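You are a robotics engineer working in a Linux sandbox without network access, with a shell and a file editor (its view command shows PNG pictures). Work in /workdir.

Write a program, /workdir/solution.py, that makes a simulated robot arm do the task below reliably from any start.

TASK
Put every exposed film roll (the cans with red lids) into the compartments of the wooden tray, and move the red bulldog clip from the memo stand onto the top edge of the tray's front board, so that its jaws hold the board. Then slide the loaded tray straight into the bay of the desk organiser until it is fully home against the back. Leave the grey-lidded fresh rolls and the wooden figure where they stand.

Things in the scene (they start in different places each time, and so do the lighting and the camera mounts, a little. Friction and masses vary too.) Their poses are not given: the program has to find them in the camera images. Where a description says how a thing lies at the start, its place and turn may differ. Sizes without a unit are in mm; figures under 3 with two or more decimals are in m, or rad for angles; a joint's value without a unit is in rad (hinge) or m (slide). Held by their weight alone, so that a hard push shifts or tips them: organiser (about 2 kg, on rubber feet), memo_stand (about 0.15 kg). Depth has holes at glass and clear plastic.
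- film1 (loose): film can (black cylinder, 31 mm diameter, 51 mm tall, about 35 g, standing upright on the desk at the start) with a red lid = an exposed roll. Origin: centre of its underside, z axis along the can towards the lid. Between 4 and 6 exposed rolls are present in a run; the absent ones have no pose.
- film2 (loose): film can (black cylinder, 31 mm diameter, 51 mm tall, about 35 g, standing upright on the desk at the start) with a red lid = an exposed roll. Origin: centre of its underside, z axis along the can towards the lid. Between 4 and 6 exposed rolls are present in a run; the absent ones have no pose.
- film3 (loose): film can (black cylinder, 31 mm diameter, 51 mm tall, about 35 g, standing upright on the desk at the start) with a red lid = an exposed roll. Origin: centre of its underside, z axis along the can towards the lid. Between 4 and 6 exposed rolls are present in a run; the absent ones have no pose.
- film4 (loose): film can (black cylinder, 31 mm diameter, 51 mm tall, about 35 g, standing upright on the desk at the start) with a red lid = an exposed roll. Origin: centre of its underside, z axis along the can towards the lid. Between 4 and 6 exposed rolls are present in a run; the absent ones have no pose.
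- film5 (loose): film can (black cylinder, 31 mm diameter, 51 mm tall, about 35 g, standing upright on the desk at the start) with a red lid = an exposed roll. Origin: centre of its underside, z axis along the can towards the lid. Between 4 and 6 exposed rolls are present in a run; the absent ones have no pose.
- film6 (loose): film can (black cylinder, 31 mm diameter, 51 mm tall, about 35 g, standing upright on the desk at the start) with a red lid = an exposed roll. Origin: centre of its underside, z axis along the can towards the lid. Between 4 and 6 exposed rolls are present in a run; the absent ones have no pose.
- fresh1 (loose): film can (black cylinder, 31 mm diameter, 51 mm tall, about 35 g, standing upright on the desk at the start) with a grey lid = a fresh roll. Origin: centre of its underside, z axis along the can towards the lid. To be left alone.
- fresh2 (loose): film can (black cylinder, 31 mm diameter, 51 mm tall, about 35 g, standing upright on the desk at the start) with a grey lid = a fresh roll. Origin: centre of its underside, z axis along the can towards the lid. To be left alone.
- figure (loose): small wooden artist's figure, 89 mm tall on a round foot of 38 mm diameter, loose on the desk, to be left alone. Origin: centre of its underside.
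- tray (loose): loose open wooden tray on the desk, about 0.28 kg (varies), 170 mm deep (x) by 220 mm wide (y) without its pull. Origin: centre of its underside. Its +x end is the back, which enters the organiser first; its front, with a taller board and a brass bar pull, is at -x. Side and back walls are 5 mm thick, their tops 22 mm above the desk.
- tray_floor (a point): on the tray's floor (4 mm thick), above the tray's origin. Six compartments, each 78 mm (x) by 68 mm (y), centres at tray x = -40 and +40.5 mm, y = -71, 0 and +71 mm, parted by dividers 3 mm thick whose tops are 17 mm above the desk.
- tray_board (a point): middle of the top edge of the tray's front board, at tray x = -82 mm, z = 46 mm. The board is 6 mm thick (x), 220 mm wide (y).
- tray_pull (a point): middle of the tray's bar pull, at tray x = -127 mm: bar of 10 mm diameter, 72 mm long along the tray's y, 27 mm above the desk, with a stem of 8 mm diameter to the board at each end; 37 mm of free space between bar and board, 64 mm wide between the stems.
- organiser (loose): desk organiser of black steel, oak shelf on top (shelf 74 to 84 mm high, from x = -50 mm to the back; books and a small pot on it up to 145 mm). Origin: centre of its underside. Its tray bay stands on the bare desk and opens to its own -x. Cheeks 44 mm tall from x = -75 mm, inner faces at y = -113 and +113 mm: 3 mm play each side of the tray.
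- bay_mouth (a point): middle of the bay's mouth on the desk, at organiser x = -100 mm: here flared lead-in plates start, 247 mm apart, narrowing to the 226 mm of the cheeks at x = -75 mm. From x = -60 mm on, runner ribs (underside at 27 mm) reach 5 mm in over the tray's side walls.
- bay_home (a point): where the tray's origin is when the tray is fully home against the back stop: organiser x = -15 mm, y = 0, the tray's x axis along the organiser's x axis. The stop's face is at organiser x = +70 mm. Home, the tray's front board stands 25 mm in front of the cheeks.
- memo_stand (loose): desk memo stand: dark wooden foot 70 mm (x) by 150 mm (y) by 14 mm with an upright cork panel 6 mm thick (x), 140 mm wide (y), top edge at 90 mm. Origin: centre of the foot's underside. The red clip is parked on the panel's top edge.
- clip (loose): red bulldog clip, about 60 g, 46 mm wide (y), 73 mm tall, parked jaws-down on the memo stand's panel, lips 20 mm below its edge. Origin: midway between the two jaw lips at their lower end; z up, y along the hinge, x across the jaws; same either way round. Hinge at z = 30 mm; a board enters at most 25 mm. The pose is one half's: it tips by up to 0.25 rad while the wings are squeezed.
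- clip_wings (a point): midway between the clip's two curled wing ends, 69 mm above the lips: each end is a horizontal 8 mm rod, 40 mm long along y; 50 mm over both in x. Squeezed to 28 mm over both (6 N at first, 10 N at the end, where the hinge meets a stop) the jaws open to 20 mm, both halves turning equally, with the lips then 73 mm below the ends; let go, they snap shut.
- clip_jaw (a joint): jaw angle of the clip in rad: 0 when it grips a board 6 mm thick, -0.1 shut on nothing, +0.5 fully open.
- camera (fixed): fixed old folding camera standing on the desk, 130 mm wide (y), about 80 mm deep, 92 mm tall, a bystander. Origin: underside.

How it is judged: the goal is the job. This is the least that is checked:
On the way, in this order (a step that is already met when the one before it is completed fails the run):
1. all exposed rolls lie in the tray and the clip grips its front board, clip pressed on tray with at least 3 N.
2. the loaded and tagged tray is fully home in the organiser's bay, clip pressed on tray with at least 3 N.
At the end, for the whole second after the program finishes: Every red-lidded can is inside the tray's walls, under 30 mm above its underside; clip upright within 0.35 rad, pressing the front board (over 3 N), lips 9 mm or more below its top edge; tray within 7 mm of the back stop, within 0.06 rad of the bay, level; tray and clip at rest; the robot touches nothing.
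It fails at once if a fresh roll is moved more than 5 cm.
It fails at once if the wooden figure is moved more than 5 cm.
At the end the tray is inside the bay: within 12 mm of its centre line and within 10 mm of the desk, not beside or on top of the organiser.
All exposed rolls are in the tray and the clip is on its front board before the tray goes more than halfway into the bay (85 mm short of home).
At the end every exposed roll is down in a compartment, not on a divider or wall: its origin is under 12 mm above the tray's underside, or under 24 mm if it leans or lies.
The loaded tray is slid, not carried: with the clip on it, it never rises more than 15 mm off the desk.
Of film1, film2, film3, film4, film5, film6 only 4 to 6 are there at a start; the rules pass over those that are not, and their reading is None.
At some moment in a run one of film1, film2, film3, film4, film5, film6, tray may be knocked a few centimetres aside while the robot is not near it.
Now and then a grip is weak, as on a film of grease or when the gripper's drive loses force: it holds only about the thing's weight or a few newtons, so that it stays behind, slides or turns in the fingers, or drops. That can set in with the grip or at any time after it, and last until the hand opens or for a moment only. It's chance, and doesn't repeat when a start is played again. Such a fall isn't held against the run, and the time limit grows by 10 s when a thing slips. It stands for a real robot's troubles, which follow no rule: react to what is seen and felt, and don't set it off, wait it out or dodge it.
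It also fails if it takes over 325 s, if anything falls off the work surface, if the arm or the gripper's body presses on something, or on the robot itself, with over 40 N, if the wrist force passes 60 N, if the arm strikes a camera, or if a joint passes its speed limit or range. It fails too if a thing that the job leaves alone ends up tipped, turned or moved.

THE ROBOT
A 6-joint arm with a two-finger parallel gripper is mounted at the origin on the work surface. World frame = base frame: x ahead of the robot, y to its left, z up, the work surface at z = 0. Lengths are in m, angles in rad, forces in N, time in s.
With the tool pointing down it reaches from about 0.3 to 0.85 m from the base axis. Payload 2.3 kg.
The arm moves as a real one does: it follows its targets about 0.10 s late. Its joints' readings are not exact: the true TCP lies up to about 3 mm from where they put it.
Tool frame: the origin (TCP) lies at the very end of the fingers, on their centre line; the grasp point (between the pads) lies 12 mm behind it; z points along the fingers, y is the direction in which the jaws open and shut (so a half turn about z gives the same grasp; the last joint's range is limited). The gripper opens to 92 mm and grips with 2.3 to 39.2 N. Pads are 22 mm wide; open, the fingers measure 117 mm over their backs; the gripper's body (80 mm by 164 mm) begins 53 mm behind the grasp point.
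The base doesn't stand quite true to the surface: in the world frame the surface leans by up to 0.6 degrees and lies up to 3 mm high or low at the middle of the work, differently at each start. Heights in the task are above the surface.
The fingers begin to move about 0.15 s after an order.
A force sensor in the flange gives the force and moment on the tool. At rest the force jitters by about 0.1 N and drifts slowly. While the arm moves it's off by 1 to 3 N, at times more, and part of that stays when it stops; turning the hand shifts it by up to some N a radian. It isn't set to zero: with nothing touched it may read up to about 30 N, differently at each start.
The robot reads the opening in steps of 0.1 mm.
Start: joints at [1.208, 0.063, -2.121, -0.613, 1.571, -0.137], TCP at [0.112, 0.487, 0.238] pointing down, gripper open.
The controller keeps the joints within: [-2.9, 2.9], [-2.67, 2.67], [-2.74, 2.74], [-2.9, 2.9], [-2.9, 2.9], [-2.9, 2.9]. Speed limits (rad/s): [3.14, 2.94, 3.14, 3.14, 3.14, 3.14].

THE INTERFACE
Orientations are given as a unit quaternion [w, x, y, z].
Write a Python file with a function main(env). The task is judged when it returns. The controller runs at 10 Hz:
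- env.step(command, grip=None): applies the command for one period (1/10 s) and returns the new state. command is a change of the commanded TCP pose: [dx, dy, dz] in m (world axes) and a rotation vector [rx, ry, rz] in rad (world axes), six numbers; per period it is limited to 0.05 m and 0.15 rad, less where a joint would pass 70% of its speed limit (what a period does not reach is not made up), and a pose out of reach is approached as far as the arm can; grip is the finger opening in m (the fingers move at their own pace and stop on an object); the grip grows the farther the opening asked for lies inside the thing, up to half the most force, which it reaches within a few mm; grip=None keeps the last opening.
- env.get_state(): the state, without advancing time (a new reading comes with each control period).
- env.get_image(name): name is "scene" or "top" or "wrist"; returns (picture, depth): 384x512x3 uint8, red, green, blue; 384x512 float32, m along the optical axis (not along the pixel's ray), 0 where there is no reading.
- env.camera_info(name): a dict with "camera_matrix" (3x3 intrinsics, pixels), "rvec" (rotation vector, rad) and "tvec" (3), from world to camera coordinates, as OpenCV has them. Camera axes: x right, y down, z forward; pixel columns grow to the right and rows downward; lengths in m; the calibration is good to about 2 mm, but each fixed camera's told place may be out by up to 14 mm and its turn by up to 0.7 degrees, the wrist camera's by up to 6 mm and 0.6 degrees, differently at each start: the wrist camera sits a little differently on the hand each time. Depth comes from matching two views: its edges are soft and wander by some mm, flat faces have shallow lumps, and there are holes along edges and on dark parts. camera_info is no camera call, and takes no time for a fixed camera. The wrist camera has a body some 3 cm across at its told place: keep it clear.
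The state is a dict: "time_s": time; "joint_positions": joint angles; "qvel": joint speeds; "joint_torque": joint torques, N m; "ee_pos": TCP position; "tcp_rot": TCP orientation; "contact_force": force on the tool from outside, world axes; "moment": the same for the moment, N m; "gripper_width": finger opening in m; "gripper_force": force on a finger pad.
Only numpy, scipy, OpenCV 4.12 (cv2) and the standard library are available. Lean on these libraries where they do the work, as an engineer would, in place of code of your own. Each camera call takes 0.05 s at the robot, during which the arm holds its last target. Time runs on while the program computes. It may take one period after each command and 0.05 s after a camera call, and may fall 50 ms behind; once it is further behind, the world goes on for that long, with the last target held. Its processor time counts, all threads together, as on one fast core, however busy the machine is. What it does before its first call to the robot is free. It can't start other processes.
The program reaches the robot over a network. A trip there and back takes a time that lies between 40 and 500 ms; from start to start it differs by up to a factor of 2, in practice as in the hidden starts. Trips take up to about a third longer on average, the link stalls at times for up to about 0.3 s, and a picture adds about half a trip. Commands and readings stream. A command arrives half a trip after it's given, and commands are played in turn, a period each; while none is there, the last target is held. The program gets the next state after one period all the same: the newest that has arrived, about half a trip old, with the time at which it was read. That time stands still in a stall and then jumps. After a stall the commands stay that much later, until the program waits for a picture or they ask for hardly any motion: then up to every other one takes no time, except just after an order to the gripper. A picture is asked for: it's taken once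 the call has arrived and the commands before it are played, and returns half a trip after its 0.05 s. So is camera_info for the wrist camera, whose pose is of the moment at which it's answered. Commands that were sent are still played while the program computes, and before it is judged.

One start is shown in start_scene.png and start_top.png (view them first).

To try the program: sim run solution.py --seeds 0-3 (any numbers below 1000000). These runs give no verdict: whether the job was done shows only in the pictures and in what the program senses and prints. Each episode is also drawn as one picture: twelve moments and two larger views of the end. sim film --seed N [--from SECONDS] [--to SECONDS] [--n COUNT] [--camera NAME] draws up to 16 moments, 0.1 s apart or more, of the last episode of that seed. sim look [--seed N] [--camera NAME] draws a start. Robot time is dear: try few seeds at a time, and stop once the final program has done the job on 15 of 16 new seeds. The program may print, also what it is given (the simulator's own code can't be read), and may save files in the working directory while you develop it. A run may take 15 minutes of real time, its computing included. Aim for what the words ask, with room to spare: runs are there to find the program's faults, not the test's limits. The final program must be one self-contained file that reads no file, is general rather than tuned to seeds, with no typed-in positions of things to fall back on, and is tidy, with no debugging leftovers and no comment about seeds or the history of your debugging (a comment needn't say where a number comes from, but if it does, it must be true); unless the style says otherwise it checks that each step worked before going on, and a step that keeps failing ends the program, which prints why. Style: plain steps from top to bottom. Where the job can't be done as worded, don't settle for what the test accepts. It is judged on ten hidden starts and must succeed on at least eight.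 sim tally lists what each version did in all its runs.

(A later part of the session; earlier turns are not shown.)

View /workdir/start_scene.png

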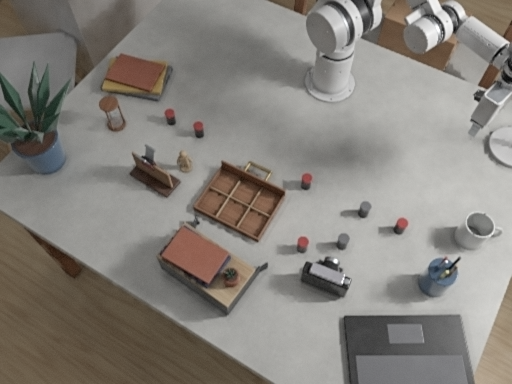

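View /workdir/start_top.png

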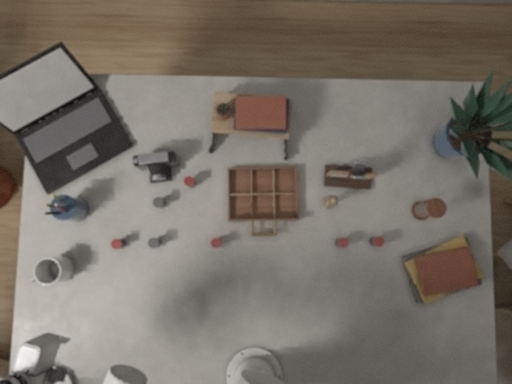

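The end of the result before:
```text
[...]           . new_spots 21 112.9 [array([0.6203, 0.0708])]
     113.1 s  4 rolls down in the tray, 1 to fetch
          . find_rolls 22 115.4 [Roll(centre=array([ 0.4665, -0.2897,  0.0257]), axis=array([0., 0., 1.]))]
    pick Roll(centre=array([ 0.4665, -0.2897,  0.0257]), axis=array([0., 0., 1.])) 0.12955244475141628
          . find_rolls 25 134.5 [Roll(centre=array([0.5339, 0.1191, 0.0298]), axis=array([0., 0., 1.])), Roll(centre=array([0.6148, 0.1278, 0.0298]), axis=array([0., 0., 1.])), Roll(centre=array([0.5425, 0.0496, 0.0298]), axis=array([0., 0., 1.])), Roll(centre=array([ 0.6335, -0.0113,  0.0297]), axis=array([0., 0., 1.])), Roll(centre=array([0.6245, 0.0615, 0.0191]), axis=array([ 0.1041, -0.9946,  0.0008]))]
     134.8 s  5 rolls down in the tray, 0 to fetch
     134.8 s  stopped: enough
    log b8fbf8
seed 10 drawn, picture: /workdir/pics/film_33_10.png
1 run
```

```bash
cd /workdir && wc -l solution.py && sed -n 1,520p solution.py
```

```bash
cd /workdir && sed -n 521,1100p solution.py
```

```text
1171 solution.py
"""Load the exposed film rolls into the tray, clip its front board and slide it into the organiser.

The top camera finds things roughly; the wrist camera, calibrated on the tray, measures each one
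just before it is handled. A pose is (x, y, yaw) on the desk. The hand works pointing down; its
yaw is the direction of the tool's x axis, the side on which the wrist camera sits.
"""
import itertools
from collections import namedtuple

import cv2
import numpy as np
from scipy import ndimage, optimize
from scipy.cluster.vq import kmeans2
from scipy.spatial import KDTree
from scipy.spatial.transform import Rotation

cv2.setNumThreads(1)
MM = 0.001
QUARTER = np.pi / 2
UP = np.array([0.0, 0.0, 1.0])

# Wooden outlines in their own frames, anticlockwise: (from x, y, to x, y, bottom z, top z).
TRAY_EDGES = MM * np.array([(-78, -110, 85, -110, 0, 22), (85, -110, 85, 110, 0, 22),
                            (85, 110, -78, 110, 0, 22), (-85, 110, -85, -110, 0, 46)])
SHELF_EDGES = MM * np.array([(-50, -118.5, 75, -118.5, 74, 84), (75, 118.5, -50, 118.5, 74, 84),
                             (-50, 118.5, -50, -118.5, 74, 84)])
FOOT_EDGES = MM * np.array([(-35, -75, 35, -75, 0, 14), (35, -75, 35, 75, 0, 14),
                            (35, 75, -35, 75, 0, 14), (-35, 75, -35, -75, 0, 14)])
# Top edges of thin walls: (from x, y, to x, y, z).
TRAY_WALLS = MM * np.array([(-80, -110, -80, 110, 46), (81, -110, 81, 110, 22),
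                            (-80, -106, 80, -106, 22), (-80, 106, 80, 106, 22), (0, -105, 0, 105, 17),
                            (-80, -35.5, 80, -35.5, 17), (-80, 35.5, 80, 35.5, 17)])
LEAD_INS = MM * np.array([(-100, 123.5, -75, 113, 35), (-100, -123.5, -75, -113, 35)])

TRAY_HALF = MM * np.array([85, 110])
TRAY_FLOOR = 4 * MM
COMPARTMENTS = MM * np.array([(40.5, 0), (40.5, 71), (40.5, -71), (-40, 0), (-40, 71), (-40, -71)])
COMPARTMENT_HALF = MM * np.array([39, 34])
BOARD_X, BOARD_TOP = -82 * MM, 46 * MM
PULL_X, PULL_Z = -127 * MM, 27 * MM
HOME_X = -15 * MM                # the tray's origin in the organiser's frame when it is home
STAGE_X = -195 * MM              # the same when it is lined up just outside the mouth
CREEP_X = HOME_X - 14 * MM       # the same where the last, slow stretch begins
ROLL_RADIUS, ROLL_HALF = 15.5 * MM, 25.5 * MM
PANEL_TOP = 90 * MM
CLIP_TALL = 73 * MM
CLIP_Y = -76 * MM                # place on the board that leaves the hand room at the pull
WINGS_IN_HAND = 16 * MM          # from the TCP up to the top of the held wing ends
CLIP_HANG = 60 * MM              # from the TCP down to the lips of the squeezed clip
# Inner face of a finger: tool z, and how far it stands back from the pad.
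FINGER_PROFILE = MM * np.array([(-66, -46, -30, -26, -22), (3.3, 6.6, 2.7, 2.4, 0.2)])

LOOK_Z = 0.185
KNOCK = 0.13                     # how far from its last place a thing is looked for
DESCENT_TIME = 2.5               # s from a close look at a can until the fingers are beside it
FIRM_GRIP = 15.0                 # N on a pad; a sound grip gives nearly 20
TRIES = 4

Roll = namedtuple("Roll", "centre axis")    # centre as (x, y, height), axis towards the lid


class Failure(Exception):
    """A step could not be done."""


# ---------------------------------------------------------------- geometry

def rot2(angle):
    return np.array([[np.cos(angle), -np.sin(angle)], [np.sin(angle), np.cos(angle)]])


def to_world(pose, xy):
    return np.asarray(xy) @ rot2(pose[2]).T + pose[:2]


def to_local(pose, xy):
    return (np.asarray(xy) - pose[:2]) @ rot2(pose[2])


def pose_in(frame, pose):
    return np.r_[to_local(frame, pose[:2]), pose[2] - frame[2]]


def pose_from(frame, pose):
    return np.r_[to_world(frame, pose[:2]), pose[2] + frame[2]]


def box_distance(points, half):
    """Signed distance from points to a box about the origin."""
    beyond = np.abs(points) - half
    return np.linalg.norm(np.maximum(beyond, 0), axis=-1) + np.minimum(beyond.max(axis=-1), 0)


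def tray_distance(tray, xy):
    """Signed distance to the rectangle round the tray and its pull."""
    return box_distance(to_local(tray, xy) + [0.024, 0], TRAY_HALF + [0.024, 0])


def wall_points(pose, walls):
    lines = np.vstack([np.linspace(wall[[0, 1, 4]], wall[[2, 3, 4]], 45) for wall in walls])
    return np.c_[to_world(pose, lines[:, :2]), lines[:, 2]]


def fit_line(x, y, tolerance):
    """Offset and slope of y over x, heedless of stray points."""
    return optimize.least_squares(lambda q: q[0] + q[1] * x - y, [np.median(y), 0],
                                  loss="cauchy", f_scale=tolerance).x


def tool_rotation(yaw, tilt):
    """Fingers down, then swung by `tilt` towards the camera's side."""
    return Rotation.from_euler("ZY", [yaw, -tilt]).as_matrix() @ np.diag([1.0, -1.0, -1.0])


def hand_clearance(obstacles, xy, height, yaw, opening):
    """Least distance from obstacles (x, y, height) to the hand as it comes straight down."""
    local = np.c_[to_local(np.r_[xy, yaw], obstacles[:, :2]), obstacles[:, 2] - height]
    finger = opening / 2 + 6 * MM
    # Fingers, body and camera as tall boxes: middle, half sizes, height of the underside.
    parts = [(0, finger, 12 * MM, 6.5 * MM, 0), (0, -finger, 12 * MM, 6.5 * MM, 0),
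             (0, 0, 40 * MM, 82 * MM, 65 * MM), (75 * MM, -22 * MM, 22 * MM, 22 * MM, 130 * MM)]
    return min(box_distance(local - [x, y, low + 1], [dx, dy, 1]).min(initial=1.0)
               for x, y, dx, dy, low in parts)


# ---------------------------------------------------------------- seeing

def camera_pose(info):
    rot = Rotation.from_rotvec(np.ravel(info["rvec"])).as_matrix().T
    return rot, -rot @ np.ravel(info["tvec"])


class View:
    """One picture as world points, heights above the desk and colours relative to the desk's."""

    def __init__(self, picture, matrix, rot, pos, is_robot):
        rgb, self.depth = picture
        self.matrix, self.rot, self.pos = matrix, rot, pos
        v, u = np.indices(self.depth.shape)
        rays = np.dstack([u, v, np.ones_like(u)]) @ (rot @ np.linalg.inv(matrix)).T
        self.points = rays * self.depth[..., None] + pos
        self.xy, z = self.points[..., :2], self.points[..., 2]
        seen = (self.depth > 0) & (z > -0.05)
        self.robot = ndimage.maximum_filter(seen & is_robot(self.points), 11)
        self.valid = seen & ~self.robot
        jump = cv2.morphologyEx(cv2.medianBlur(self.depth, 3), cv2.MORPH_GRADIENT, np.ones((3, 3)))
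        self.firm = seen & (jump < 0.022 * self.depth)      # not on a soft depth edge

        colour = rgb + np.float32(2)
        tint = colour[..., 0] / colour[..., 2]
        low = self.valid & (z < 0.03)
        grey = low & (tint < np.percentile(tint[low][::9], 20) + 0.08)
        r, g, b = np.moveaxis(colour / np.median(colour[grey][::9], axis=0), 2, 0)
        self.chroma = r - b
        self.warmth = (r - b) / (r + b)
        self.redness = 2 * (r - g) / (r + g) - self.warmth
        self.wood = self.warmth > 0.09
        self.red = (self.redness > 0.18) & (self.chroma > 0.14)

        desk = self.points[grey][::9]
        basis = np.c_[desk[:, :2], np.ones(len(desk))]
        error = desk[:, 2] - np.median(desk[:, 2])
        for limit in (10 * MM, 6 * MM, 4 * MM, 3 * MM):
            keep = np.abs(error) < limit
            self.plane = np.linalg.lstsq(basis[keep], desk[keep, 2], rcond=None)[0]
            error = desk[:, 2] - basis @ self.plane
        self.height = z - self.desk_z(self.xy)
        self.bare = ~self.wood & (self.height < 0.02)

    def desk_z(self, xy):
        return xy @ self.plane[:2] + self.plane[2]

    def cloud(self, mask):
        """The masked pixels as (x, y, height)."""
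        return np.c_[self.xy[mask], self.height[mask]]

    def project(self, xy, height):
        """Pixels and depths of the places at a height above the desk."""
        points = np.c_[xy, self.desk_z(xy)] + height * np.r_[-self.plane[:2], 1.0]
        seen = (points - self.pos) @ self.rot @ self.matrix.T
        return seen[:, :2] / seen[:, 2:], seen[:, 2]


def match_rectangle(view, inside, outside, half_size, guess, reach, turn):
    """Pose near the guess of a rectangle filled with `inside` pixels and ringed by `outside` ones."""
    cell, rim = 4 * MM, 16 * MM
    half = int((np.hypot(*half_size) + rim) / cell)
    n = int(reach / cell) + half
    side = 2 * n + 1
    index = np.round((view.xy - guess[:2]) / cell).astype(int) + n
    use = view.valid & np.all((index >= 0) & (index < side), axis=2)
    flat = index[use] @ [side, 1]
    votes = np.bincount(flat, 1.0 * inside[use] - outside[use], side ** 2)
    votes = votes / np.maximum(np.bincount(flat, None, side ** 2), 1)
    votes = votes.reshape(side, side).astype(np.float32)
    grid = np.dstack(np.mgrid[-half:half + 1, -half:half + 1]) * cell
    best, pose = 0.4, None
    for yaw in guess[2] + np.arange(-turn, turn + 0.01, 0.05):
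        beyond = box_distance(grid @ rot2(yaw), half_size)
        body, ring = beyond < 0, (beyond >= 0) & (beyond < rim)
        template = (body / body.sum() - ring / ring.sum()).astype(np.float32)
        score = cv2.matchTemplate(votes, template, cv2.TM_CCORR)
        peak = np.unravel_index(score.argmax(), score.shape)
        if score[peak] > best:
            best, pose = score[peak], np.r_[guess[:2] + (np.array(peak) + half - n) * cell, yaw]
    return pose


def rough_tray(view, guess, reach, turn):
    return match_rectangle(view, view.wood & (view.height < 0.06), view.bare, TRAY_HALF, guess, reach, turn)


def rough_organiser(view, guess, reach, turn):
    shelf = match_rectangle(view, view.height > 0.065, view.height < 0.04, (62.5 * MM, 118.5 * MM),
                            guess, reach, turn)
    return None if shelf is None else pose_from(shelf, [-12.5 * MM, 0, 0])


def rough_stand(view, guess, reach, turn, free=True):
    foot_or_panel = (view.height < 0.028) | (np.abs(view.height - 0.08) < 0.02)
    return match_rectangle(view, view.wood & foot_or_panel & free, view.bare, (35 * MM, 75 * MM),
                           guess, reach, turn)


def trace_edge(view, pose, edge, span):
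    """World points where wood gives way to grey within `span` of a model edge, and its line."""
    start, end, (bottom, top) = edge[:2], edge[2:4], edge[4:]
    length = np.linalg.norm(end - start)
    normal = rot2(-QUARTER) @ (end - start) / length
    level = normal @ start
    z = bottom if to_local(pose, view.pos[:2]) @ normal > level else top
    line = np.linspace(start, end, int(length / (3 * MM)))[1:-1]
    offsets = np.arange(-span - 2 * MM, span + 4.1 * MM, 0.25 * MM)
    probes = to_world(pose, line[:, None] + offsets[:, None] * normal)
    pixels, distance = view.project(probes.reshape(-1, 2), z)

    def sample(image, order):
        values = ndimage.map_coordinates(image, pixels.T[::-1], order=order, output=float)
        return values.reshape(len(line), -1)

    depth = sample(view.depth, 0)
    hidden = (depth > 0) & (depth < distance.reshape(depth.shape) - 12 * MM - 1.3 * (top - z))
    clear = ndimage.minimum_filter1d((sample(~view.robot, 0) > 0) & ~hidden, 17, axis=1)
    grey_beyond = np.abs(sample(view.warmth, 1)[:, 24:]) < 0.08
    drop = -ndimage.gaussian_filter1d(sample(view.chroma, 1), 4, axis=1, order=1)
    drop = (drop * clear)[:, 8:-16] * grey_beyond
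    found = probes[np.arange(len(line)), drop.argmax(axis=1) + 8][drop.max(axis=1) > 0.003]
    return np.c_[found, np.tile(np.r_[normal, level], (len(found), 1))]


def fit_outline(view, edges, pose):
    """Refine a rough pose on the wooden outline; None if too little of it agrees."""
    if pose is None:
        return None
    for span in (20 * MM, 6 * MM, 3 * MM):
        traced = np.vstack([trace_edge(view, pose, edge, span) for edge in edges])
        if len(traced) < 20:
            return None
        found, normals, levels = traced[:, :2], traced[:, 2:4], traced[:, 4]
        fit = optimize.least_squares(lambda p: (to_local(p, found) * normals).sum(axis=1) - levels,
                                     pose, loss="cauchy", f_scale=span / 4)
        pose = fit.x
    support = np.abs(normals[np.abs(fit.fun) < 2 * MM]).sum(axis=0)
    return pose if support.min() >= 8 else None


def fit_front(view, guess):
    """The tray's pose from its front board and pull alone, for when the shelf hides the rest."""
    wood = view.valid & view.firm & view.wood & (view.redness < 0.15)
    local, height = to_local(guess, view.xy[wood]), view.height[wood]
    near = box_distance(local + [0.1, 0], [0.11, 0.1]) < 0
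    x, y = local[near & (np.abs(height - BOARD_TOP) < 2.5 * MM)].T
    if len(x) < 100:
        return None
    offset, slope = fit_line(y, x, 3 * MM)
    tray = pose_from(np.array([offset, 0, -np.arctan(slope)]), [-BOARD_X, 0, 0])
    x, y = to_local(tray, local[np.abs(height - PULL_Z - 3 * MM) < 4 * MM]).T
    bar = y[(np.abs(x - PULL_X) < 0.012) & (np.abs(y) < 0.11)]
    if len(bar) < 100:
        return None
    return pose_from(guess, pose_from(tray, [0, np.percentile(bar, [3, 97]).mean(), 0]))


def follow_shelf(view, organiser):
    """The organiser's pose, moved along its x axis to where the shelf's front edge is now seen."""
    local = to_local(organiser, view.xy)
    top = view.valid & (np.abs(view.height - 84 * MM) < 8 * MM)
    x, y = local[top & (box_distance(local - [-0.04, 0.025], [0.025, 0.075]) < 0)].T
    if len(x) < 200:
        return organiser
    strips = ((y + 0.1) / (5 * MM)).astype(int)
    edge = np.median(ndimage.minimum(x, strips, np.unique(strips))) - 1.3 * MM    # depth rounds it off
    return pose_from(organiser, [edge + 50 * MM, 0, 0])


def blobs(mask, least, most):
    """The connected parts of a mask whose pixel counts lie within limits."""
    labels, _ = ndimage.label(mask)
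    sizes = np.bincount(labels.ravel())
    return [labels == k for k in range(1, len(sizes)) if least <= sizes[k] <= most]


def red_spots(view):
    """Places of red lids in a view from the top."""
    red = view.valid & (view.redness > 0.14) & (np.linalg.norm(view.xy, axis=2) < 0.9)
    lids = [view.cloud(blob) for blob in blobs(red, 25, 170)]
    return [np.median(lid[:, :2], axis=0) for lid in lids if 0.025 < np.median(lid[:, 2]) < 0.07]


def new_spots(view, bystanders):
    """Places of dark can-sized things, other than bystanders, in a view from the top."""
    height = cv2.blur(np.where(view.valid, view.height, 0), (3, 3))
    radius = np.linalg.norm(view.xy, axis=2)
    new = view.valid & ~view.wood & (height > 15 * MM) & (height < 0.07) & (radius > 0.23) & (radius < 0.85)
    new[new] = bystanders.query(view.xy[new])[0] > 12 * MM
    return [np.median(view.xy[blob], axis=0) for blob in blobs(new, 25, 400)]


def standing_centre(points):
    """Centre of the standing can of which these points are the top; None if they are no level disc."""
    top = points[np.abs(points[:, 2] - np.median(points[:, 2])) < 2.5 * MM]
    if len(top) < 0.7 * len(points):
        return None
    narrow, wide = np.linalg.eigvalsh(np.cov(top[:, :2].T))
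    return top.mean(axis=0) - ROLL_HALF * UP if narrow > (5.5 * MM) ** 2 and wide < (11 * MM) ** 2 else None


def fit_roll(lid, body):
    """A can, standing, leaning or lying, from points on its lid and on its body."""
    centre = standing_centre(lid)
    if centre is not None:
        return Roll(centre, UP)
    middle = lid.mean(axis=0)
    body = body[np.linalg.norm(body - middle, axis=1) < 0.06]
    lid, body = lid[::len(lid) // 60 + 1], body[::len(body) // 150 + 1]

    def misfit(q):
        axis = q[3:] / np.linalg.norm(q[3:])
        gaps = [[MM * (np.linalg.norm(q[3:]) - 1)]]
        for points, shift, half in ((lid, ROLL_HALF - 4 * MM, 4 * MM), (body, 0, ROLL_HALF)):
            along = (points - q[:3]) @ axis
            radial = np.linalg.norm(np.cross(points - q[:3], axis), axis=1)
            gaps.append(box_distance(np.c_[along - shift, radial], [half, ROLL_RADIUS]))
        return np.concatenate(gaps)

    axes = [np.r_[np.cos(a), np.sin(a), 0] for a in np.arange(6) * np.pi / 3] + [UP]
    starts = [np.r_[middle - 0.022 * axis - 0.01 * (1 - axis[2]) * UP, axis] for axis in axes]
    fits = [optimize.least_squares(misfit, start, loss="cauchy", f_scale=1.5 * MM, max_nfev=25,
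                                   x_scale=[0.01] * 3 + [0.4] * 3) for start in starts]
    q = min(fits, key=lambda fit: fit.cost).x
    return Roll(q[:3], q[3:] / np.linalg.norm(q[3:]))


def split_lids(patch):
    """The lid-sized parts of a red patch of points: one, or a few where lids touch."""
    for count in (1, 2, 3):
        middles, labels = kmeans2(patch, count, minit="++", seed=0)
        close = np.linalg.norm(patch - middles[labels], axis=1) < 0.021
        if close.mean() > 0.9:
            return [patch[close & (labels == k)] for k in range(count)]
    return []


def find_rolls(view, tray, clipped):
    """The red-lidded cans in a wrist view; the clip, once it is on the tray, is red too."""
    usable = view.valid & view.firm & (view.height > 8 * MM)
    red = usable & view.red
    if clipped:
        red &= box_distance(to_local(tray, view.xy) - [BOARD_X, CLIP_Y], [16 * MM, 30 * MM]) > 0
    body = view.cloud(usable & ~view.wood)
    lids = [lid for blob in blobs(red, 40, 12000) for lid in split_lids(view.cloud(blob))]
    rolls = []
    for lid in sorted(lids, key=len, reverse=True):
        if len(lid) >= 30 and np.median(lid[:, 2]) < 0.075:
            roll = fit_roll(lid, body)
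            apart = all(np.linalg.norm(roll.centre - other.centre) > 0.025 for other in rolls)
            if apart and roll.centre[2] > 10 * MM:
                rolls.append(roll)
    return rolls


def find_upturned(view, bystanders):
    """Cans that stand on their lids in a wrist view: tops that are neither red nor a bystander's."""
    tops = view.valid & view.firm & ~view.red & (view.height > 48.5 * MM) & (view.height < 0.075)
    centres = [standing_centre(view.cloud(blob)) for blob in blobs(tops, 300, 4000)]
    return [Roll(centre, -UP) for centre in centres
            if centre is not None and bystanders.query(centre[:2])[0] > 12 * MM]


def compartment_of(roll, tray):
    """Index of the compartment in which a can is properly down, or None."""
    base, lid = roll.centre - ROLL_HALF * roll.axis, roll.centre + ROLL_HALF * roll.axis
    index = np.linalg.norm(COMPARTMENTS - to_local(tray, roll.centre[:2]), axis=1).argmin()
    within = np.abs(to_local(tray, [base[:2], lid[:2]]) - COMPARTMENTS[index]) < COMPARTMENT_HALF + 2 * MM
    down = base[2] < (9 * MM if roll.axis[2] > 0.9 else 22.5 * MM)
    return index if within.all() and down else None


def find_wings(view, board, top):
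    """Middle of the clip's wing ends (x, y, height of their tops) over a board, or None."""
    local = to_local(board, view.xy)
    over = view.valid & view.firm & (box_distance(local, [0.04, 0.125]) < 0)
    over &= (view.height > top + 0.04) & (view.height < top + 0.075)
    rods = []
    for side in (-1, 1):
        wing = over & (side * local[..., 0] > 8 * MM)
        if wing.sum() < 100:
            return None
        crest = np.percentile(view.height[wing], 85)
        rod = local[wing & (view.height > crest - 3 * MM)]
        rods.append([np.median(rod[:, 0]), np.percentile(rod[:, 1], [3, 97]).mean(), crest])
    if abs(rods[1][0] - rods[0][0] - 42 * MM) > 7 * MM:
        return None
    middle = np.mean(rods, axis=0)
    return np.r_[to_world(board, middle[:2]), middle[2]]


# ---------------------------------------------------------------- the robot

class Robot:
    """The arm's commanded pose, its gripper, its cameras and what it knows of the desk."""

    def __init__(self, env):
        self.env = env
        self.state = env.get_state()
        self.adopt_reading()
        self.tilt = 0.0
        self.park_pos, self.park_yaw = self.pos, self.yaw
        self.top_info = env.camera_info("top")
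        self.top_shift = np.zeros(2)            # correction to the top camera's told place
        info = env.camera_info("wrist")
        self.matrix = np.asarray(info["camera_matrix"])
        rot, pos = camera_pose(info)
        self.eye_rot, self.eye_pos = self.rot.T @ rot, self.rot.T @ (pos - self.pos)
        self.plane = np.zeros(3)                # the desk: z = plane . (x, y, 1)
        self.obstacles = np.zeros((0, 3))       # (x, y, height)
        self.bystanders = None                  # tree of the places of all that is to be left alone

    def say(self, text):
        print(f"{self.state['time_s']:6.1f} s  {text}")

    @property
    def width(self):
        return self.state["gripper_width"]

    @property
    def grip_is_firm(self):
        return self.state["gripper_force"] > FIRM_GRIP

    @property
    def force(self):
        """Force reading in the tool's axes, in which its offset stays nearly constant."""
        return self.read_rotation().T @ self.state["contact_force"]

    def read_rotation(self):
        return Rotation.from_quat(self.state["tcp_rot"], scalar_first=True).as_matrix()

    def adopt_reading(self):
        """Take the pose that the arm reports as the commanded one; only when at rest and free."""
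        self.pos, self.rot = np.array(self.state["ee_pos"]), self.read_rotation()
        self.yaw = np.arctan2(self.rot[1, 0], self.rot[0, 0])

    def above(self, xy, height):
        return np.r_[xy, self.plane @ np.r_[xy, 1] + height]

    @staticmethod
    def can_turn_to(xy, yaw):
        """Whether the last joint stays well within its range."""
        return abs(yaw - np.arctan2(xy[1], xy[0]) + 0.15) < 2.55 and abs(yaw) < 2.9

    def step(self, pos, yaw, grip=None):
        rot = tool_rotation(yaw, self.tilt)
        turn = Rotation.from_matrix(rot @ self.rot.T).as_rotvec()
        self.state = self.env.step(np.r_[pos - self.pos, turn], grip)
        self.pos, self.rot, self.yaw = pos, rot, yaw

    def hold(self, periods, grip=None):
        for _ in range(periods):
            self.step(self.pos, self.yaw, grip)

    def settle(self):
        for _ in range(15):
            self.hold(1)
            there = np.linalg.norm(self.state["ee_pos"] - self.pos) < 2.5 * MM
            if there and np.abs(self.state["qvel"]).max() < 0.015:
                return

    def mean_force(self, periods=3):
        readings = []
        for _ in range(periods):
            self.hold(1)
            readings.append(self.force)
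        return np.mean(readings, axis=0)

    def follow(self, path, distance, turn, speed, stop=None):
        """Ease along path(0..1) -> (x, y, z, yaw); False if `stop` cut the move short."""
        seconds = max(1.5 * distance / speed, 1.5 * turn / 1.3, 2 * np.sqrt(distance), 0.2)
        for u in np.linspace(0, 1, int(np.ceil(10 * seconds)) + 1)[1:]:
            point = path(u * u * (3 - 2 * u))
            self.step(point[:3], point[3])
            if stop is not None and stop():
                return False
        return True

    def move(self, pos, speed=0.25, stop=None):
        start, end = np.r_[self.pos, self.yaw], np.r_[pos, self.yaw]
        return self.follow(lambda u: start + u * (end - start), np.linalg.norm(end - start), 0, speed, stop)

    def rise(self, height):
        self.move(self.above(self.pos[:2], height))

    def tilt_to(self, angle):
        for tilt in np.linspace(self.tilt, angle, 16)[1:]:
            self.tilt = tilt
            self.hold(1)

    def lower(self, xy, height, slow=20 * MM):
        """Come straight down, slowly at the end; False if the hand meets something."""
        self.move(self.above(xy, height + slow))
        self.settle()
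```

```text
        free = self.mean_force(2)

        def blocked():
            return free[2] - self.force[2] > 7

        if self.move(self.above(xy, height), 0.04, blocked):
            self.settle()
            if not blocked():
                return True
        self.move(self.state["ee_pos"] + 2 * MM * UP)
        return False

    def travel(self, xy, height, yaw, hang=0.0):
        """Swing round the base to above xy, over the obstacles; a load hangs below the TCP."""
        start, end = (np.r_[np.hypot(*p[:2]), np.arctan2(p[1], p[0])] for p in (self.pos, xy))

        def ground(u):
            radius, bearing = start + u * (end - start)
            return radius * np.array([np.cos(bearing), np.sin(bearing)])

        track = np.array([ground(u) for u in np.linspace(0, 1, 30)])
        gap = KDTree(track).query(self.obstacles[:, :2])[0]
        under_fingers, under_body = (self.obstacles[gap < r, 2].max(initial=0.06) for r in (0.075, 0.125))
        safe = max(under_fingers + hang + 0.025, under_body - 0.04)
        if self.pos[2] < self.above(self.pos[:2], safe)[2]:
            self.rise(safe)
        z0, z1, yaw0 = self.pos[2], self.above(xy, max(safe, height))[2], self.yaw
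        length = np.hypot(np.linalg.norm(np.diff(track, axis=0), axis=1).sum(), z1 - z0)
        turn = max(abs(yaw - yaw0), 0.75 * abs(yaw - yaw0 - end[1] + start[1]))
        self.follow(lambda u: np.r_[ground(u), z0 + u * (z1 - z0), yaw0 + u * (yaw - yaw0)], length, turn, 0.35)

    def grip(self, width):
        """Order an opening and wait until the fingers have stopped."""
        before = self.width
        self.hold(3, width)
        history = [self.state]
        for waited in range(30):
            self.hold(1)
            if self.state["time_s"] > history[-1]["time_s"]:
                history.append(self.state)
            started = abs(self.width - before) > 2 * MM or waited > 10
            still = len(history) > 2 and abs(self.width - history[-3]["gripper_width"]) < 0.4 * MM
            if abs(self.width - width) < 1 * MM or (started and still):
                return

    def squeeze(self, width, opening):
        """Close on a thing, and open and close anew if the grip feels weak; whether it is firm."""
        for _ in range(3):
            self.grip(width)
            if self.grip_is_firm or self.width < width + 2 * MM:
                break
            self.say("the grip is weak; taking a new one")
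            self.grip(opening)
        return self.grip_is_firm

    def look(self, hang=0.0):
        """A wrist view from rest; the hand and its load are not valid in it."""
        self.settle()
        picture = self.env.get_image("wrist")
        self.state = self.env.get_state()
        self.adopt_reading()

        def is_robot(points):
            near = np.linalg.norm(points[..., :2] - self.pos[:2], axis=2) < 0.04
            return self.pos[2] - points[..., 2] < 8 * MM + hang * near

        view = View(picture, self.matrix, self.rot @ self.eye_rot, self.pos + self.rot @ self.eye_pos, is_robot)
        self.plane = view.plane
        return view

    def look_from(self, frame, x, y, yaw, height=LOOK_Z, hang=0.0):
        pose = pose_from(frame, [x, y, yaw])
        self.travel(pose[:2], height, pose[2], hang)
        return self.look(hang)

    def survey(self):
        """A view from the top camera with the arm parked aside."""
        if np.linalg.norm(self.pos - self.park_pos) > 0.01:
            self.travel(self.park_pos[:2], self.park_pos[2], self.park_yaw)
            self.settle()
        arm = np.r_[self.park_pos[:2] / 2, np.arctan2(self.park_pos[1], self.park_pos[0])]
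        half = np.linalg.norm(self.park_pos[:2]) / 2 + 0.13, 0.15

        def is_robot(points):
            return (box_distance(to_local(arm, points[..., :2]), half) < 0) & (points[..., 2] > 0.12)

        rot, pos = camera_pose(self.top_info)
        return View(self.env.get_image("top"), np.asarray(self.top_info["camera_matrix"]), rot,
                    pos + np.r_[self.top_shift, 0], is_robot)

    def map_obstacles(self, view, tray):
        """Remember all that stands on the desk within reach, other than the tray and its rolls."""
        radius = np.linalg.norm(view.xy, axis=2)
        raised = (cv2.blur(view.height, (3, 3)) > 15 * MM) | view.wood
        off_tray = (tray_distance(tray, view.xy) > 12 * MM) | (view.height > 0.075)
        self.obstacles = view.cloud(view.valid & raised & off_tray & (radius > 0.2) & (radius < 0.95))[::2]

    def forget(self, xy, radius, above):
        """Drop the obstacles near a place and above a height."""
        gone = (np.linalg.norm(self.obstacles[:, :2] - xy, axis=1) < radius) & (self.obstacles[:, 2] > above)
        self.obstacles = self.obstacles[~gone]

    def best_yaw(self, obstacles, xy, height, yaws, opening):
        """Of the given yaws, one with room for the hand and little turning; also that room."""
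        near = obstacles[np.linalg.norm(obstacles[:, :2] - xy, axis=1) < 0.14]
        options = [(yaw, hand_clearance(near, xy, height, yaw, opening))
                   for yaw in yaws if self.can_turn_to(xy, yaw)]
        return max(options, key=lambda o: min(o[1], 18 * MM) - 2 * MM * abs(o[0] - self.yaw))


# ---------------------------------------------------------------- step 1: find things

def find_layout(robot):
    """Places of the exposed rolls and rough poses of tray, organiser and memo stand, from the top."""
    view = robot.survey()
    ahead = np.array([0.55, 0, 0])          # middle of the arm's reach
    tray = rough_tray(view, ahead, 0.35, 1.2)
    organiser = rough_organiser(view, ahead, 0.4, 1.2)
    if tray is None or organiser is None:
        raise Failure("the tray or the organiser is not to be seen")
    free = tray_distance(tray, view.xy) > 0.01
    free &= box_distance(to_local(organiser, view.xy), [0.1, 0.14]) > 0
    stand = rough_stand(view, ahead, 0.5, QUARTER, free)
    if stand is None:
        raise Failure("the memo stand is not to be seen")
    robot.map_obstacles(view, tray)
    spots = sorted(red_spots(view), key=lambda xy: np.linalg.norm(xy - tray[:2]))
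    if not spots:
        raise Failure("no exposed roll is to be seen")
    robot.say(f"{len(spots)} exposed rolls on the desk")
    return np.array(spots), tray, organiser, stand


def see_tray(robot, guess, x, y, yaw, height=LOOK_Z, hang=0.0):
    """Measure the tray from a place given in its own frame, following it if it has moved."""
    for attempt in range(TRIES):
        view = robot.look_from(guess, x, y, yaw, height + 0.03 * attempt, hang)
        rough = rough_tray(view, guess, KNOCK, 0.6)
        tray = fit_outline(view, TRAY_EDGES, rough)
        if tray is not None and np.linalg.norm(tray[:2] - guess[:2]) < 0.035:
            return view, tray
        robot.say("the tray is not where it was; looking again")
        guess = guess if rough is None else rough
    raise Failure("the tray's outline cannot be measured")


def camera_height_error(robot, view):
    """How far the wrist camera sits from its told place along the tool's axis, by the fingers."""
    points = (view.points[view.firm] - robot.pos) @ robot.rot
    points = points[(np.abs(points[:, 2] + 0.039) < 0.027) & (np.abs(points[:, 0] + 0.001) < 0.006)]

    def misfit(q):
        inner = np.interp(points[:, 2] + q[1], *FINGER_PROFILE)
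        return np.abs(points[:, 1] + q[0]) - robot.width / 2 - inner

    return optimize.least_squares(misfit, [0, 0], loss="cauchy", f_scale=0.7 * MM, x_scale=MM).x[1]


def calibrate(robot, tray):
    """Correct the wrist camera's pose so that views of the tray from all sides agree."""
    for _ in range(TRIES):
        sights = []
        for x, yaw in ((-0.085, QUARTER), (0.035, QUARTER), (-0.01, 0), (0, -QUARTER)):
            view, tray = see_tray(robot, tray, x, 0, yaw, 0.17)
            corners = to_world(tray, TRAY_EDGES[:, :2])
            in_camera = (np.c_[corners, view.desk_z(corners)] - view.pos) @ view.rot
            sights.append((robot.rot, robot.pos, in_camera @ robot.eye_rot.T))

        def spread(q):
            turn, eye = Rotation.from_rotvec(q[:3]), robot.eye_pos + [q[3], q[4], 0]
            world = np.array([(turn.apply(seen) + eye) @ rot.T + pos for rot, pos, seen in sights])
            return (world - world.mean(axis=0)).ravel()

        fit = optimize.least_squares(spread, np.zeros(5))
        if np.abs(fit.fun).max() < 1.5 * MM:
            robot.eye_rot = Rotation.from_rotvec(fit.x[:3]).as_matrix() @ robot.eye_rot
            robot.eye_pos = robot.eye_pos + [fit.x[3], fit.x[4], 0]
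            robot.eye_pos[2] += camera_height_error(robot, robot.look())
            return tray
        robot.say("the views of the tray disagree; calibrating again")
    raise Failure("the wrist camera cannot be calibrated")


def see_organiser(robot, guess):
    """Measure the organiser from both sides of its shelf."""
    for attempt in range(TRIES):
        poses = []
        for yaw in (-QUARTER, QUARTER):
            view = robot.look_from(guess, -0.07, 0, yaw, 0.19 + 0.015 * attempt)
            poses.append(fit_outline(view, SHELF_EDGES, rough_organiser(view, guess, 0.06, 0.2)))
        if all(pose is not None for pose in poses) and np.all(np.ptp(poses, axis=0) < [4 * MM, 4 * MM, 0.015]):
            return np.mean(poses, axis=0)
        robot.say("the views of the organiser disagree; looking again")
    raise Failure("the organiser cannot be measured")


# ---------------------------------------------------------------- step 2: the rolls

def is_standing(roll):
    return abs(roll.axis[2]) > 0.95


def yaws_along(roll):
    """The hand's yaws at which the jaws close across a lying or leaning can."""
    return np.arctan2(roll.axis[1], roll.axis[0]) + np.pi * np.arange(-1, 2)


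def see_roll(robot, spot, yaws, height, tray, clipped):
    """A view from above a place, and the loose exposed roll nearest to it or None."""
    yaw = min((yaw for yaw in yaws if robot.can_turn_to(spot, yaw)), key=lambda yaw: abs(yaw - robot.yaw))
    view = robot.look_from(np.r_[spot, yaw], -0.012, 0, 0, height)
    rolls = [roll for roll in find_rolls(view, tray, clipped) if compartment_of(roll, tray) is None]
    rolls += [roll for roll in find_upturned(view, robot.bystanders)
              if np.linalg.norm(roll.centre[:2] - spot) < 0.03]
    rolls = [roll for roll in rolls if np.linalg.norm(roll.centre[:2] - spot) < KNOCK]
    return view, min(rolls, key=lambda roll: np.linalg.norm(roll.centre[:2] - spot), default=None)


def pick_roll(robot, spot, tray, clipped):
    """Grasp and lift the exposed roll nearest to a place; that roll, or None if it did not work."""
    view, roll = see_roll(robot, spot, (robot.yaw, 0.0), LOOK_Z, tray, clipped)
    if roll is not None and np.linalg.norm(roll.centre[:2] - spot) > 0.035:
        robot.say("the roll is not where it was; looking again")
        view, roll = see_roll(robot, roll.centre[:2], (robot.yaw, 0.0), LOOK_Z, tray, clipped)
    speed = np.zeros(2)
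    if roll is not None and not is_standing(roll):
        # A lying can may be rolling down the desk's slight lean: look again from close by.
        was, then = roll.centre[:2], robot.state["time_s"]
        robot.hold(1, 88 * MM)
        view, roll = see_roll(robot, was, yaws_along(roll), 0.1, tray, clipped)
        if roll is not None and np.linalg.norm(roll.centre[:2] - was) > 3 * MM:
            speed = (roll.centre[:2] - was) / (robot.state["time_s"] - then)
    if roll is None or np.linalg.norm(speed) > 0.03:
        robot.say("no exposed roll at rest at that place")
        return None

    xy = roll.centre[:2] + DESCENT_TIME * speed
    around = view.cloud(view.valid & view.firm & (view.height > 8 * MM))[::4]
    along = np.clip((around - roll.centre) @ roll.axis, -ROLL_HALF, ROLL_HALF)
    around = around[np.linalg.norm(around - roll.centre - along[:, None] * roll.axis, axis=1) > 22 * MM]
    tall = robot.obstacles[robot.obstacles[:, 2] > 0.068]
    obstacles = np.vstack([around, tall, wall_points(tray, TRAY_WALLS)])
    if is_standing(roll):
        yaws, rises, openings = robot.yaw + np.arange(-12, 13) * np.pi / 12, (7, 12), (58, 48, 41)
    else:
        yaws, rises, openings = yaws_along(roll), (-10, -4), (88, 72, 58, 48, 41)
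    for rise, opening in MM * np.array(list(itertools.product(rises, openings))):
        height = roll.centre[2] + rise
        yaw, room = robot.best_yaw(obstacles, xy, height, yaws, opening)
        if room > 4 * MM:
            break
    if room < -2 * MM:
        robot.say("no room for the hand at that roll")
        return None

    robot.hold(1, opening)
    robot.travel(xy, 0.1, yaw)
    if robot.lower(xy, height, 24 * MM if is_standing(roll) else 30 * MM):
        if robot.squeeze(20 * MM, opening) and 27 * MM < robot.width < 37 * MM:
            robot.rise(height + 0.04)
            return roll
        robot.grip(opening)
    robot.say("missed the roll")
    robot.rise(0.12)
    return None


def held_roll(robot, view):
    """The can in the hand, its centre relative to the TCP in level axes along the hand's; or None."""
    if robot.width < 27 * MM:
        return None
    tcp_height = robot.pos[2] - view.desk_z(robot.pos[:2])
    local = np.dstack([to_local(np.r_[robot.pos[:2], robot.yaw], view.xy), view.height - tcp_height])
    between = view.firm & (box_distance(local, [0.05, robot.width / 2 - 1 * MM, 0.055]) < 0)
    lid = local[between & view.red]
    if len(lid) < 25:
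        return Roll(10 * MM * UP, np.array([-1.0, 0, 0]))       # lying, lid out of sight
    return fit_roll(lid, local[between & ~view.wood])


def place_roll(robot, tray, taken):
    """Set the held roll into a free compartment; the tray's pose and whether that worked."""
    side = np.clip(np.round((robot.yaw - tray[2]) / QUARTER), -1, 1) * QUARTER
    view, tray = see_tray(robot, tray, 0, 0, side, 0.135, hang=0.045)
    roll = held_roll(robot, view)
    if roll is None:
        robot.say("the roll slipped out of the hand")
        return tray, False
    raised = view.cloud(view.valid & view.firm & (view.height > 26 * MM))[::4]
    filled = [(box_distance(to_local(tray, raised[:, :2]) - middle, COMPARTMENT_HALF - 8 * MM) < 0).sum() > 15
              for middle in COMPARTMENTS]
    seat = min(range(len(COMPARTMENTS)), key=lambda k: (k in taken, filled[k]))
    middle = to_world(tray, COMPARTMENTS[seat])
    lowest = roll.centre[2] - ROLL_HALF * abs(roll.axis[2]) - ROLL_RADIUS * np.linalg.norm(roll.axis[:2])
    height, opening = TRAY_FLOOR + 2.5 * MM - lowest, robot.width + 9 * MM
    obstacles = np.vstack([raised, robot.obstacles, wall_points(tray, TRAY_WALLS)])
    yaw, _ = robot.best_yaw(obstacles, middle, height, tray[2] + QUARTER * np.arange(-2, 3), opening)
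    xy = middle - rot2(yaw) @ [roll.centre[0], 0]

    robot.travel(xy, 0.115, yaw, hang=0.03)
    robot.move(robot.above(xy, height + 20 * MM))
    robot.hold(1, robot.width - 0.8 * MM)       # a light grip yields if the can lands early
    placed = robot.lower(xy, height) and robot.width > 27 * MM
    robot.grip(opening)
    robot.rise(0.11)
    if placed:
        taken.add(seat)
    else:
        robot.say("the roll was not set down cleanly")
    return tray, placed


def go_to_bare_desk(robot, tray, hang):
    """Carry a load to above a roomy place between the robot and the tray, jaws facing the base."""
    def room(xy):
        nearest = np.linalg.norm(robot.obstacles[:, :2] - xy, axis=1).min()
        return min(nearest, tray_distance(tray, xy) + 0.03, 0.15) - 0.05 * np.linalg.norm(xy - tray[:2])

    xy = max((rot2(bearing) @ [radius, 0] for radius in (0.32, 0.35, 0.38)
              for bearing in np.linspace(-1, 1, 21)), key=room)
    robot.travel(xy, 0.14, np.arctan2(xy[1], xy[0]) + np.copysign(QUARTER, robot.yaw), hang)
    return xy


def lay_down(robot, tray):
    """Let the held, upturned roll fall on its side by releasing it aslant just above the desk."""
    xy = go_to_bare_desk(robot, tray, 0.045)
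    robot.tilt_to(0.8)
    robot.move(robot.above(xy, 0.042), 0.15)
    robot.settle()
    robot.grip(0.055)
    robot.rise(0.14)
    robot.tilt_to(0.0)


def inspect_tray(robot, tray, yaw, clipped):
    """The tray's pose, the compartments with a roll down in them, and the places of rolls that are not."""
    robot.hold(1, 0.092)
    view, tray = see_tray(robot, tray, *rot2(yaw) @ [-0.03, 0.015], yaw, 0.225)
    rolls = find_rolls(view, tray, clipped) + find_upturned(view, robot.bystanders)
    rolls = [roll for roll in rolls if tray_distance(tray, roll.centre[:2]) < 0.01]
    seats = [compartment_of(roll, tray) for roll in rolls]
    astray = [roll.centre[:2] for roll, seat in zip(rolls, seats) if seat is None]
    return tray, [seat for seat in seats if seat is not None], astray


def load_rolls(robot, tray, spots, count, clipped=False):
    """Fetch rolls, beginning at the given places, until `count` are seen down in compartments."""
    seats = []
    for attempt in range(2 * TRIES):
        taken, placed = set(seats), True
        while len(spots) and placed:
            spot, *spots = spots
            roll = pick_roll(robot, spot, tray, clipped)
            if roll is not None and roll.axis[2] < -0.95:
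                robot.say("that roll is upside down; laying it on its side")
                lay_down(robot, tray)
                placed = False
            elif roll is not None:
                tray, placed = place_roll(robot, tray, taken)

        view = robot.survey()
        rough = rough_tray(view, tray, KNOCK, 0.6)
        tray = tray if rough is None else rough
        robot.map_obstacles(view, tray)
        tray, seats, spots = inspect_tray(robot, tray, 0.0 if attempt % 2 else QUARTER, clipped)
        lost = new_spots(view, robot.bystanders) if len(seats) < count else []
        for spot in lost + red_spots(view):
            outside = box_distance(to_local(tray, spot), TRAY_HALF) > 12 * MM
            if outside and all(np.linalg.norm(spot - other) > 0.035 for other in spots):
                spots.append(spot)
        robot.say(f"{len(seats)} rolls down in the tray, {len(spots)} to fetch")
        if not spots and len(seats) >= count:
            return tray
    raise Failure("not all exposed rolls could be brought into compartments")


# ---------------------------------------------------------------- step 3: the clip

def clip_is_open(robot):
    return 25.5 * MM < robot.width < 32 * MM


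def clip_holds_board(robot):
    return 47 * MM < robot.width < 52.5 * MM


def see_parked_clip(robot, stand):
    """The wing ends of the clip on the memo stand, and the hand's yaw for grasping them."""
    robot.hold(1, 0.07)
    side = QUARTER if robot.can_turn_to(stand, stand[2] + QUARTER) else -QUARTER
    for attempt in range(TRIES):
        view = robot.look_from(stand, 0, -0.01 * np.sign(side), side, 0.22 + 0.015 * attempt)
        rough = rough_stand(view, stand, 0.05, 0.3)
        stand = stand if rough is None else rough
        found = fit_outline(view, FOOT_EDGES, rough)
        wings = None if found is None else find_wings(view, found, PANEL_TOP)
        if wings is not None:
            view = robot.look_from(np.r_[wings[:2], found[2] + side], -0.04, 0.022, 0, 0.18)
            wings = find_wings(view, found, PANEL_TOP)
        if wings is not None:
            return wings, found[2] + side
    raise Failure("the clip is not to be seen on the memo stand")


def squeeze_wings(robot):
    """Close on the wing ends, rising as the lips move away from them."""
    robot.hold(2, 22 * MM)
    robot.move(robot.pos + 3 * MM * UP)
    robot.grip(22 * MM)


def take_clip(robot, wings, yaw):
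    """Squeeze the clip open and lift it off its board; False if it stays behind."""
    def left_behind():
        return robot.width < 25.5 * MM or clip_holds_board(robot)

    xy, height = wings[:2], wings[2] - WINGS_IN_HAND - 1 * MM
    robot.travel(xy, wings[2] + 0.025, yaw)
    if robot.lower(xy, height):
        robot.grip(54 * MM)
        squeeze_wings(robot)
        if clip_is_open(robot) and robot.grip_is_firm:
            robot.move(robot.above(xy, height + 0.036), 0.04, left_behind)
            robot.settle()
            if not left_behind():
                robot.forget(xy, 0.05, above=PANEL_TOP)
                return True
    robot.say("the clip did not come off")
    robot.grip(0.07)
    robot.rise(wings[2] + 0.05)
    return False


def clip_slip(robot, view):
    """How far the held clip has slid down in the fingers, and how far it has turned."""
    x, y, z = ((view.points[view.firm] - robot.pos) @ robot.rot).T
    rods = (np.abs(x) < 0.025) & (np.abs(y) < robot.width / 2 - 2 * MM) & (z > -0.028) & (z < 0.002)
    if robot.width < 25.5 * MM or rods.sum() < 50:
        raise Failure("the clip has fallen out of the hand")
    offset, slope = fit_line(x[rods], z[rods], 1 * MM)
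    return offset + WINGS_IN_HAND, slope


def regrip_clip(robot, tray, hang):
    """Stand the clip's lips on the desk, ease the fingers off and close them anew."""
    xy = go_to_bare_desk(robot, tray, 0.07)
    robot.lower(xy, hang - (4 * MM if robot.width > 0.04 else 0))
    robot.grip(58 * MM)
    robot.move(robot.above(xy, CLIP_HANG - 3 * MM))
    robot.settle()
    squeeze_wings(robot)
    robot.rise(0.14)


def put_clip(robot, tray):
    """Lower the open clip over the tray's front board and let it snap shut; the tray's pose."""
    side = np.copysign(QUARTER, robot.yaw - tray[2])
    for _ in range(TRIES):
        view, tray = see_tray(robot, tray, BOARD_X, CLIP_Y, side, 0.15, hang=0.075)
        slid, turned = clip_slip(robot, view)
        if not clip_is_open(robot) or slid > 7 * MM or abs(turned) > 0.1:
            robot.say("the clip has slipped in the fingers")
            regrip_clip(robot, tray, CLIP_HANG + slid)
            continue
        xy, height = to_world(tray, [BOARD_X, CLIP_Y]), BOARD_TOP + CLIP_HANG + slid
        robot.travel(xy, 0.14, tray[2] + side, hang=CLIP_HANG)
        robot.move(robot.above(xy, height + 8 * MM))
        robot.settle()
        down = clip_is_open(robot) and robot.lower(xy, height - 20 * MM, 28 * MM)
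        if down or clip_holds_board(robot):
            robot.hold(1, 0.066)
            robot.move(robot.pos - 3 * MM * UP)         # the lips draw up as the wings spread
            robot.grip(0.066)
            robot.rise(0.15)
            return tray
        robot.say("the clip did not go onto the board")
        robot.rise(0.15)
    raise Failure("the clip cannot be brought onto the board")


def move_clip(robot, stand, tray):
    """Take the clip from the memo stand to the tray, and see that it sits deep on the board."""
    if not any(take_clip(robot, *see_parked_clip(robot, stand)) for _ in range(TRIES)):
        raise Failure("the clip cannot be taken off the memo stand")
    tray = put_clip(robot, tray)
    for _ in range(TRIES):
        robot.hold(1, 0.07)
        view, tray = see_tray(robot, tray, BOARD_X - 0.015, CLIP_Y + 0.01, QUARTER)
        wings = find_wings(view, pose_from(tray, [BOARD_X, 0, 0]), BOARD_TOP)
        if wings is None:
            raise Failure("the clip is not on the tray's front board")
        depth = BOARD_TOP + CLIP_TALL - wings[2]
        robot.say(f"the clip's lips are {depth / MM:.0f} mm below the board's edge")
        if depth > 12 * MM and to_local(tray, wings[:2])[1] < CLIP_Y + 7 * MM:
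            return tray
        if take_clip(robot, wings, tray[2] + QUARTER):
            tray = put_clip(robot, tray)
    raise Failure("the clip does not sit well on the board")


# ---------------------------------------------------------------- step 4: the tray

def plan_slide(robot, tray, organiser):
    """Tray poses leading to just outside the bay's mouth, as clear of other things as may be."""
    obstacles = np.vstack([robot.obstacles, wall_points(organiser, LEAD_INS)[::3]])
    points = to_local(organiser, obstacles[:, :2])
    start = pose_in(organiser, tray)
    points = points[np.linalg.norm(points - [STAGE_X - 0.03, start[1] / 2], axis=1) < 0.3]
    points = np.unique(np.round(points / (4 * MM)), axis=0) * 4 * MM

    def room(pose):
        return box_distance(to_local(pose, points), TRAY_HALF).min(initial=1.0)

    def merit(route):
        poses = np.vstack([np.linspace(a, b, 7)[1:] for a, b in zip(route, route[1:])])
        length = np.linalg.norm(np.diff(route, axis=0) * [1, 1, 0.13], axis=1).sum()
        return min(min(map(room, poses)), 12 * MM) - 0.02 * length

    routes = []
    for back, short, shifted, turned in itertools.product((0, 0.025, 0.05, 0.09), (0, 0.02),
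                                                          (0, 0.5, 1), (0, 0.5, 1)):
        via = [min(start[0], STAGE_X) - back, start[1] * (1 - shifted), start[2] * (1 - turned)]
        routes.append(np.array([start, via, [STAGE_X - short, 0, 0]]))
    return [pose_from(organiser, pose) for pose in max(routes, key=merit)[1:]]


def take_pull(robot, tray):
    """Grasp the middle of the tray's bar pull, one finger on each side of the bar."""
    xy = to_world(tray, [PULL_X, 0])
    robot.hold(1, 28 * MM)
    robot.travel(xy, 0.125, tray[2] + QUARTER)
    if robot.lower(xy, PULL_Z - 12 * MM, 25 * MM) and robot.squeeze(0.0, 28 * MM) and robot.width < 13 * MM:
        return True
    robot.say("missed the pull")
    return False


def held_tray(robot):
    return pose_from(np.r_[robot.pos[:2], robot.yaw - QUARTER], [-PULL_X, 0, 0])


def slide(robot, goal, free, limit):
    """Slide the held tray to a pose; False if it takes over `limit` newtons or twists in the fingers."""
    start, loads = held_tray(robot), [0.0]

    def path(u):
        pose = start + u * (goal - start)
        return np.r_[robot.above(to_world(pose, [PULL_X, 0]), PULL_Z - 12 * MM), pose[2] + QUARTER]

    def trouble():
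        loads.append(np.linalg.norm((robot.force - free)[:2]))
        return min(loads[-2:]) > limit or not 7 * MM < robot.width < 12 * MM

    return robot.follow(path, np.linalg.norm((goal - start) * [1, 1, 0.13]), 0, 0.045, trouble)


def press_home(robot, organiser, free):
    """Creep the last stretch until the back is felt.

    The organiser's low rear feet stand 6 mm into the bay's corners. Bearing down on the pull
    tips the tray's back edge up, under the runner ribs, far enough to pass over them.
    """
    robot.settle()
    for _ in range(40):
        robot.step(robot.pos - 0.2 * MM * UP, robot.yaw)
        if free[2] - robot.force[2] > 21:
            break
    robot.hold(5)
    ahead = np.r_[rot2(organiser[2])[:, 0], 0]
    start, sliding = robot.state["ee_pos"], [free[1] - robot.force[1]]
    while pose_in(organiser, held_tray(robot))[0] < HOME_X + 1 * MM:
        robot.step(robot.pos + 0.25 * MM * ahead, robot.yaw)
        push = free[1] - robot.force[1]
        if (robot.state["ee_pos"] - start) @ ahead < 2 * MM:
            sliding.append(push)
        elif push > np.mean(sliding[-6:]) + 3.5:
            break
```

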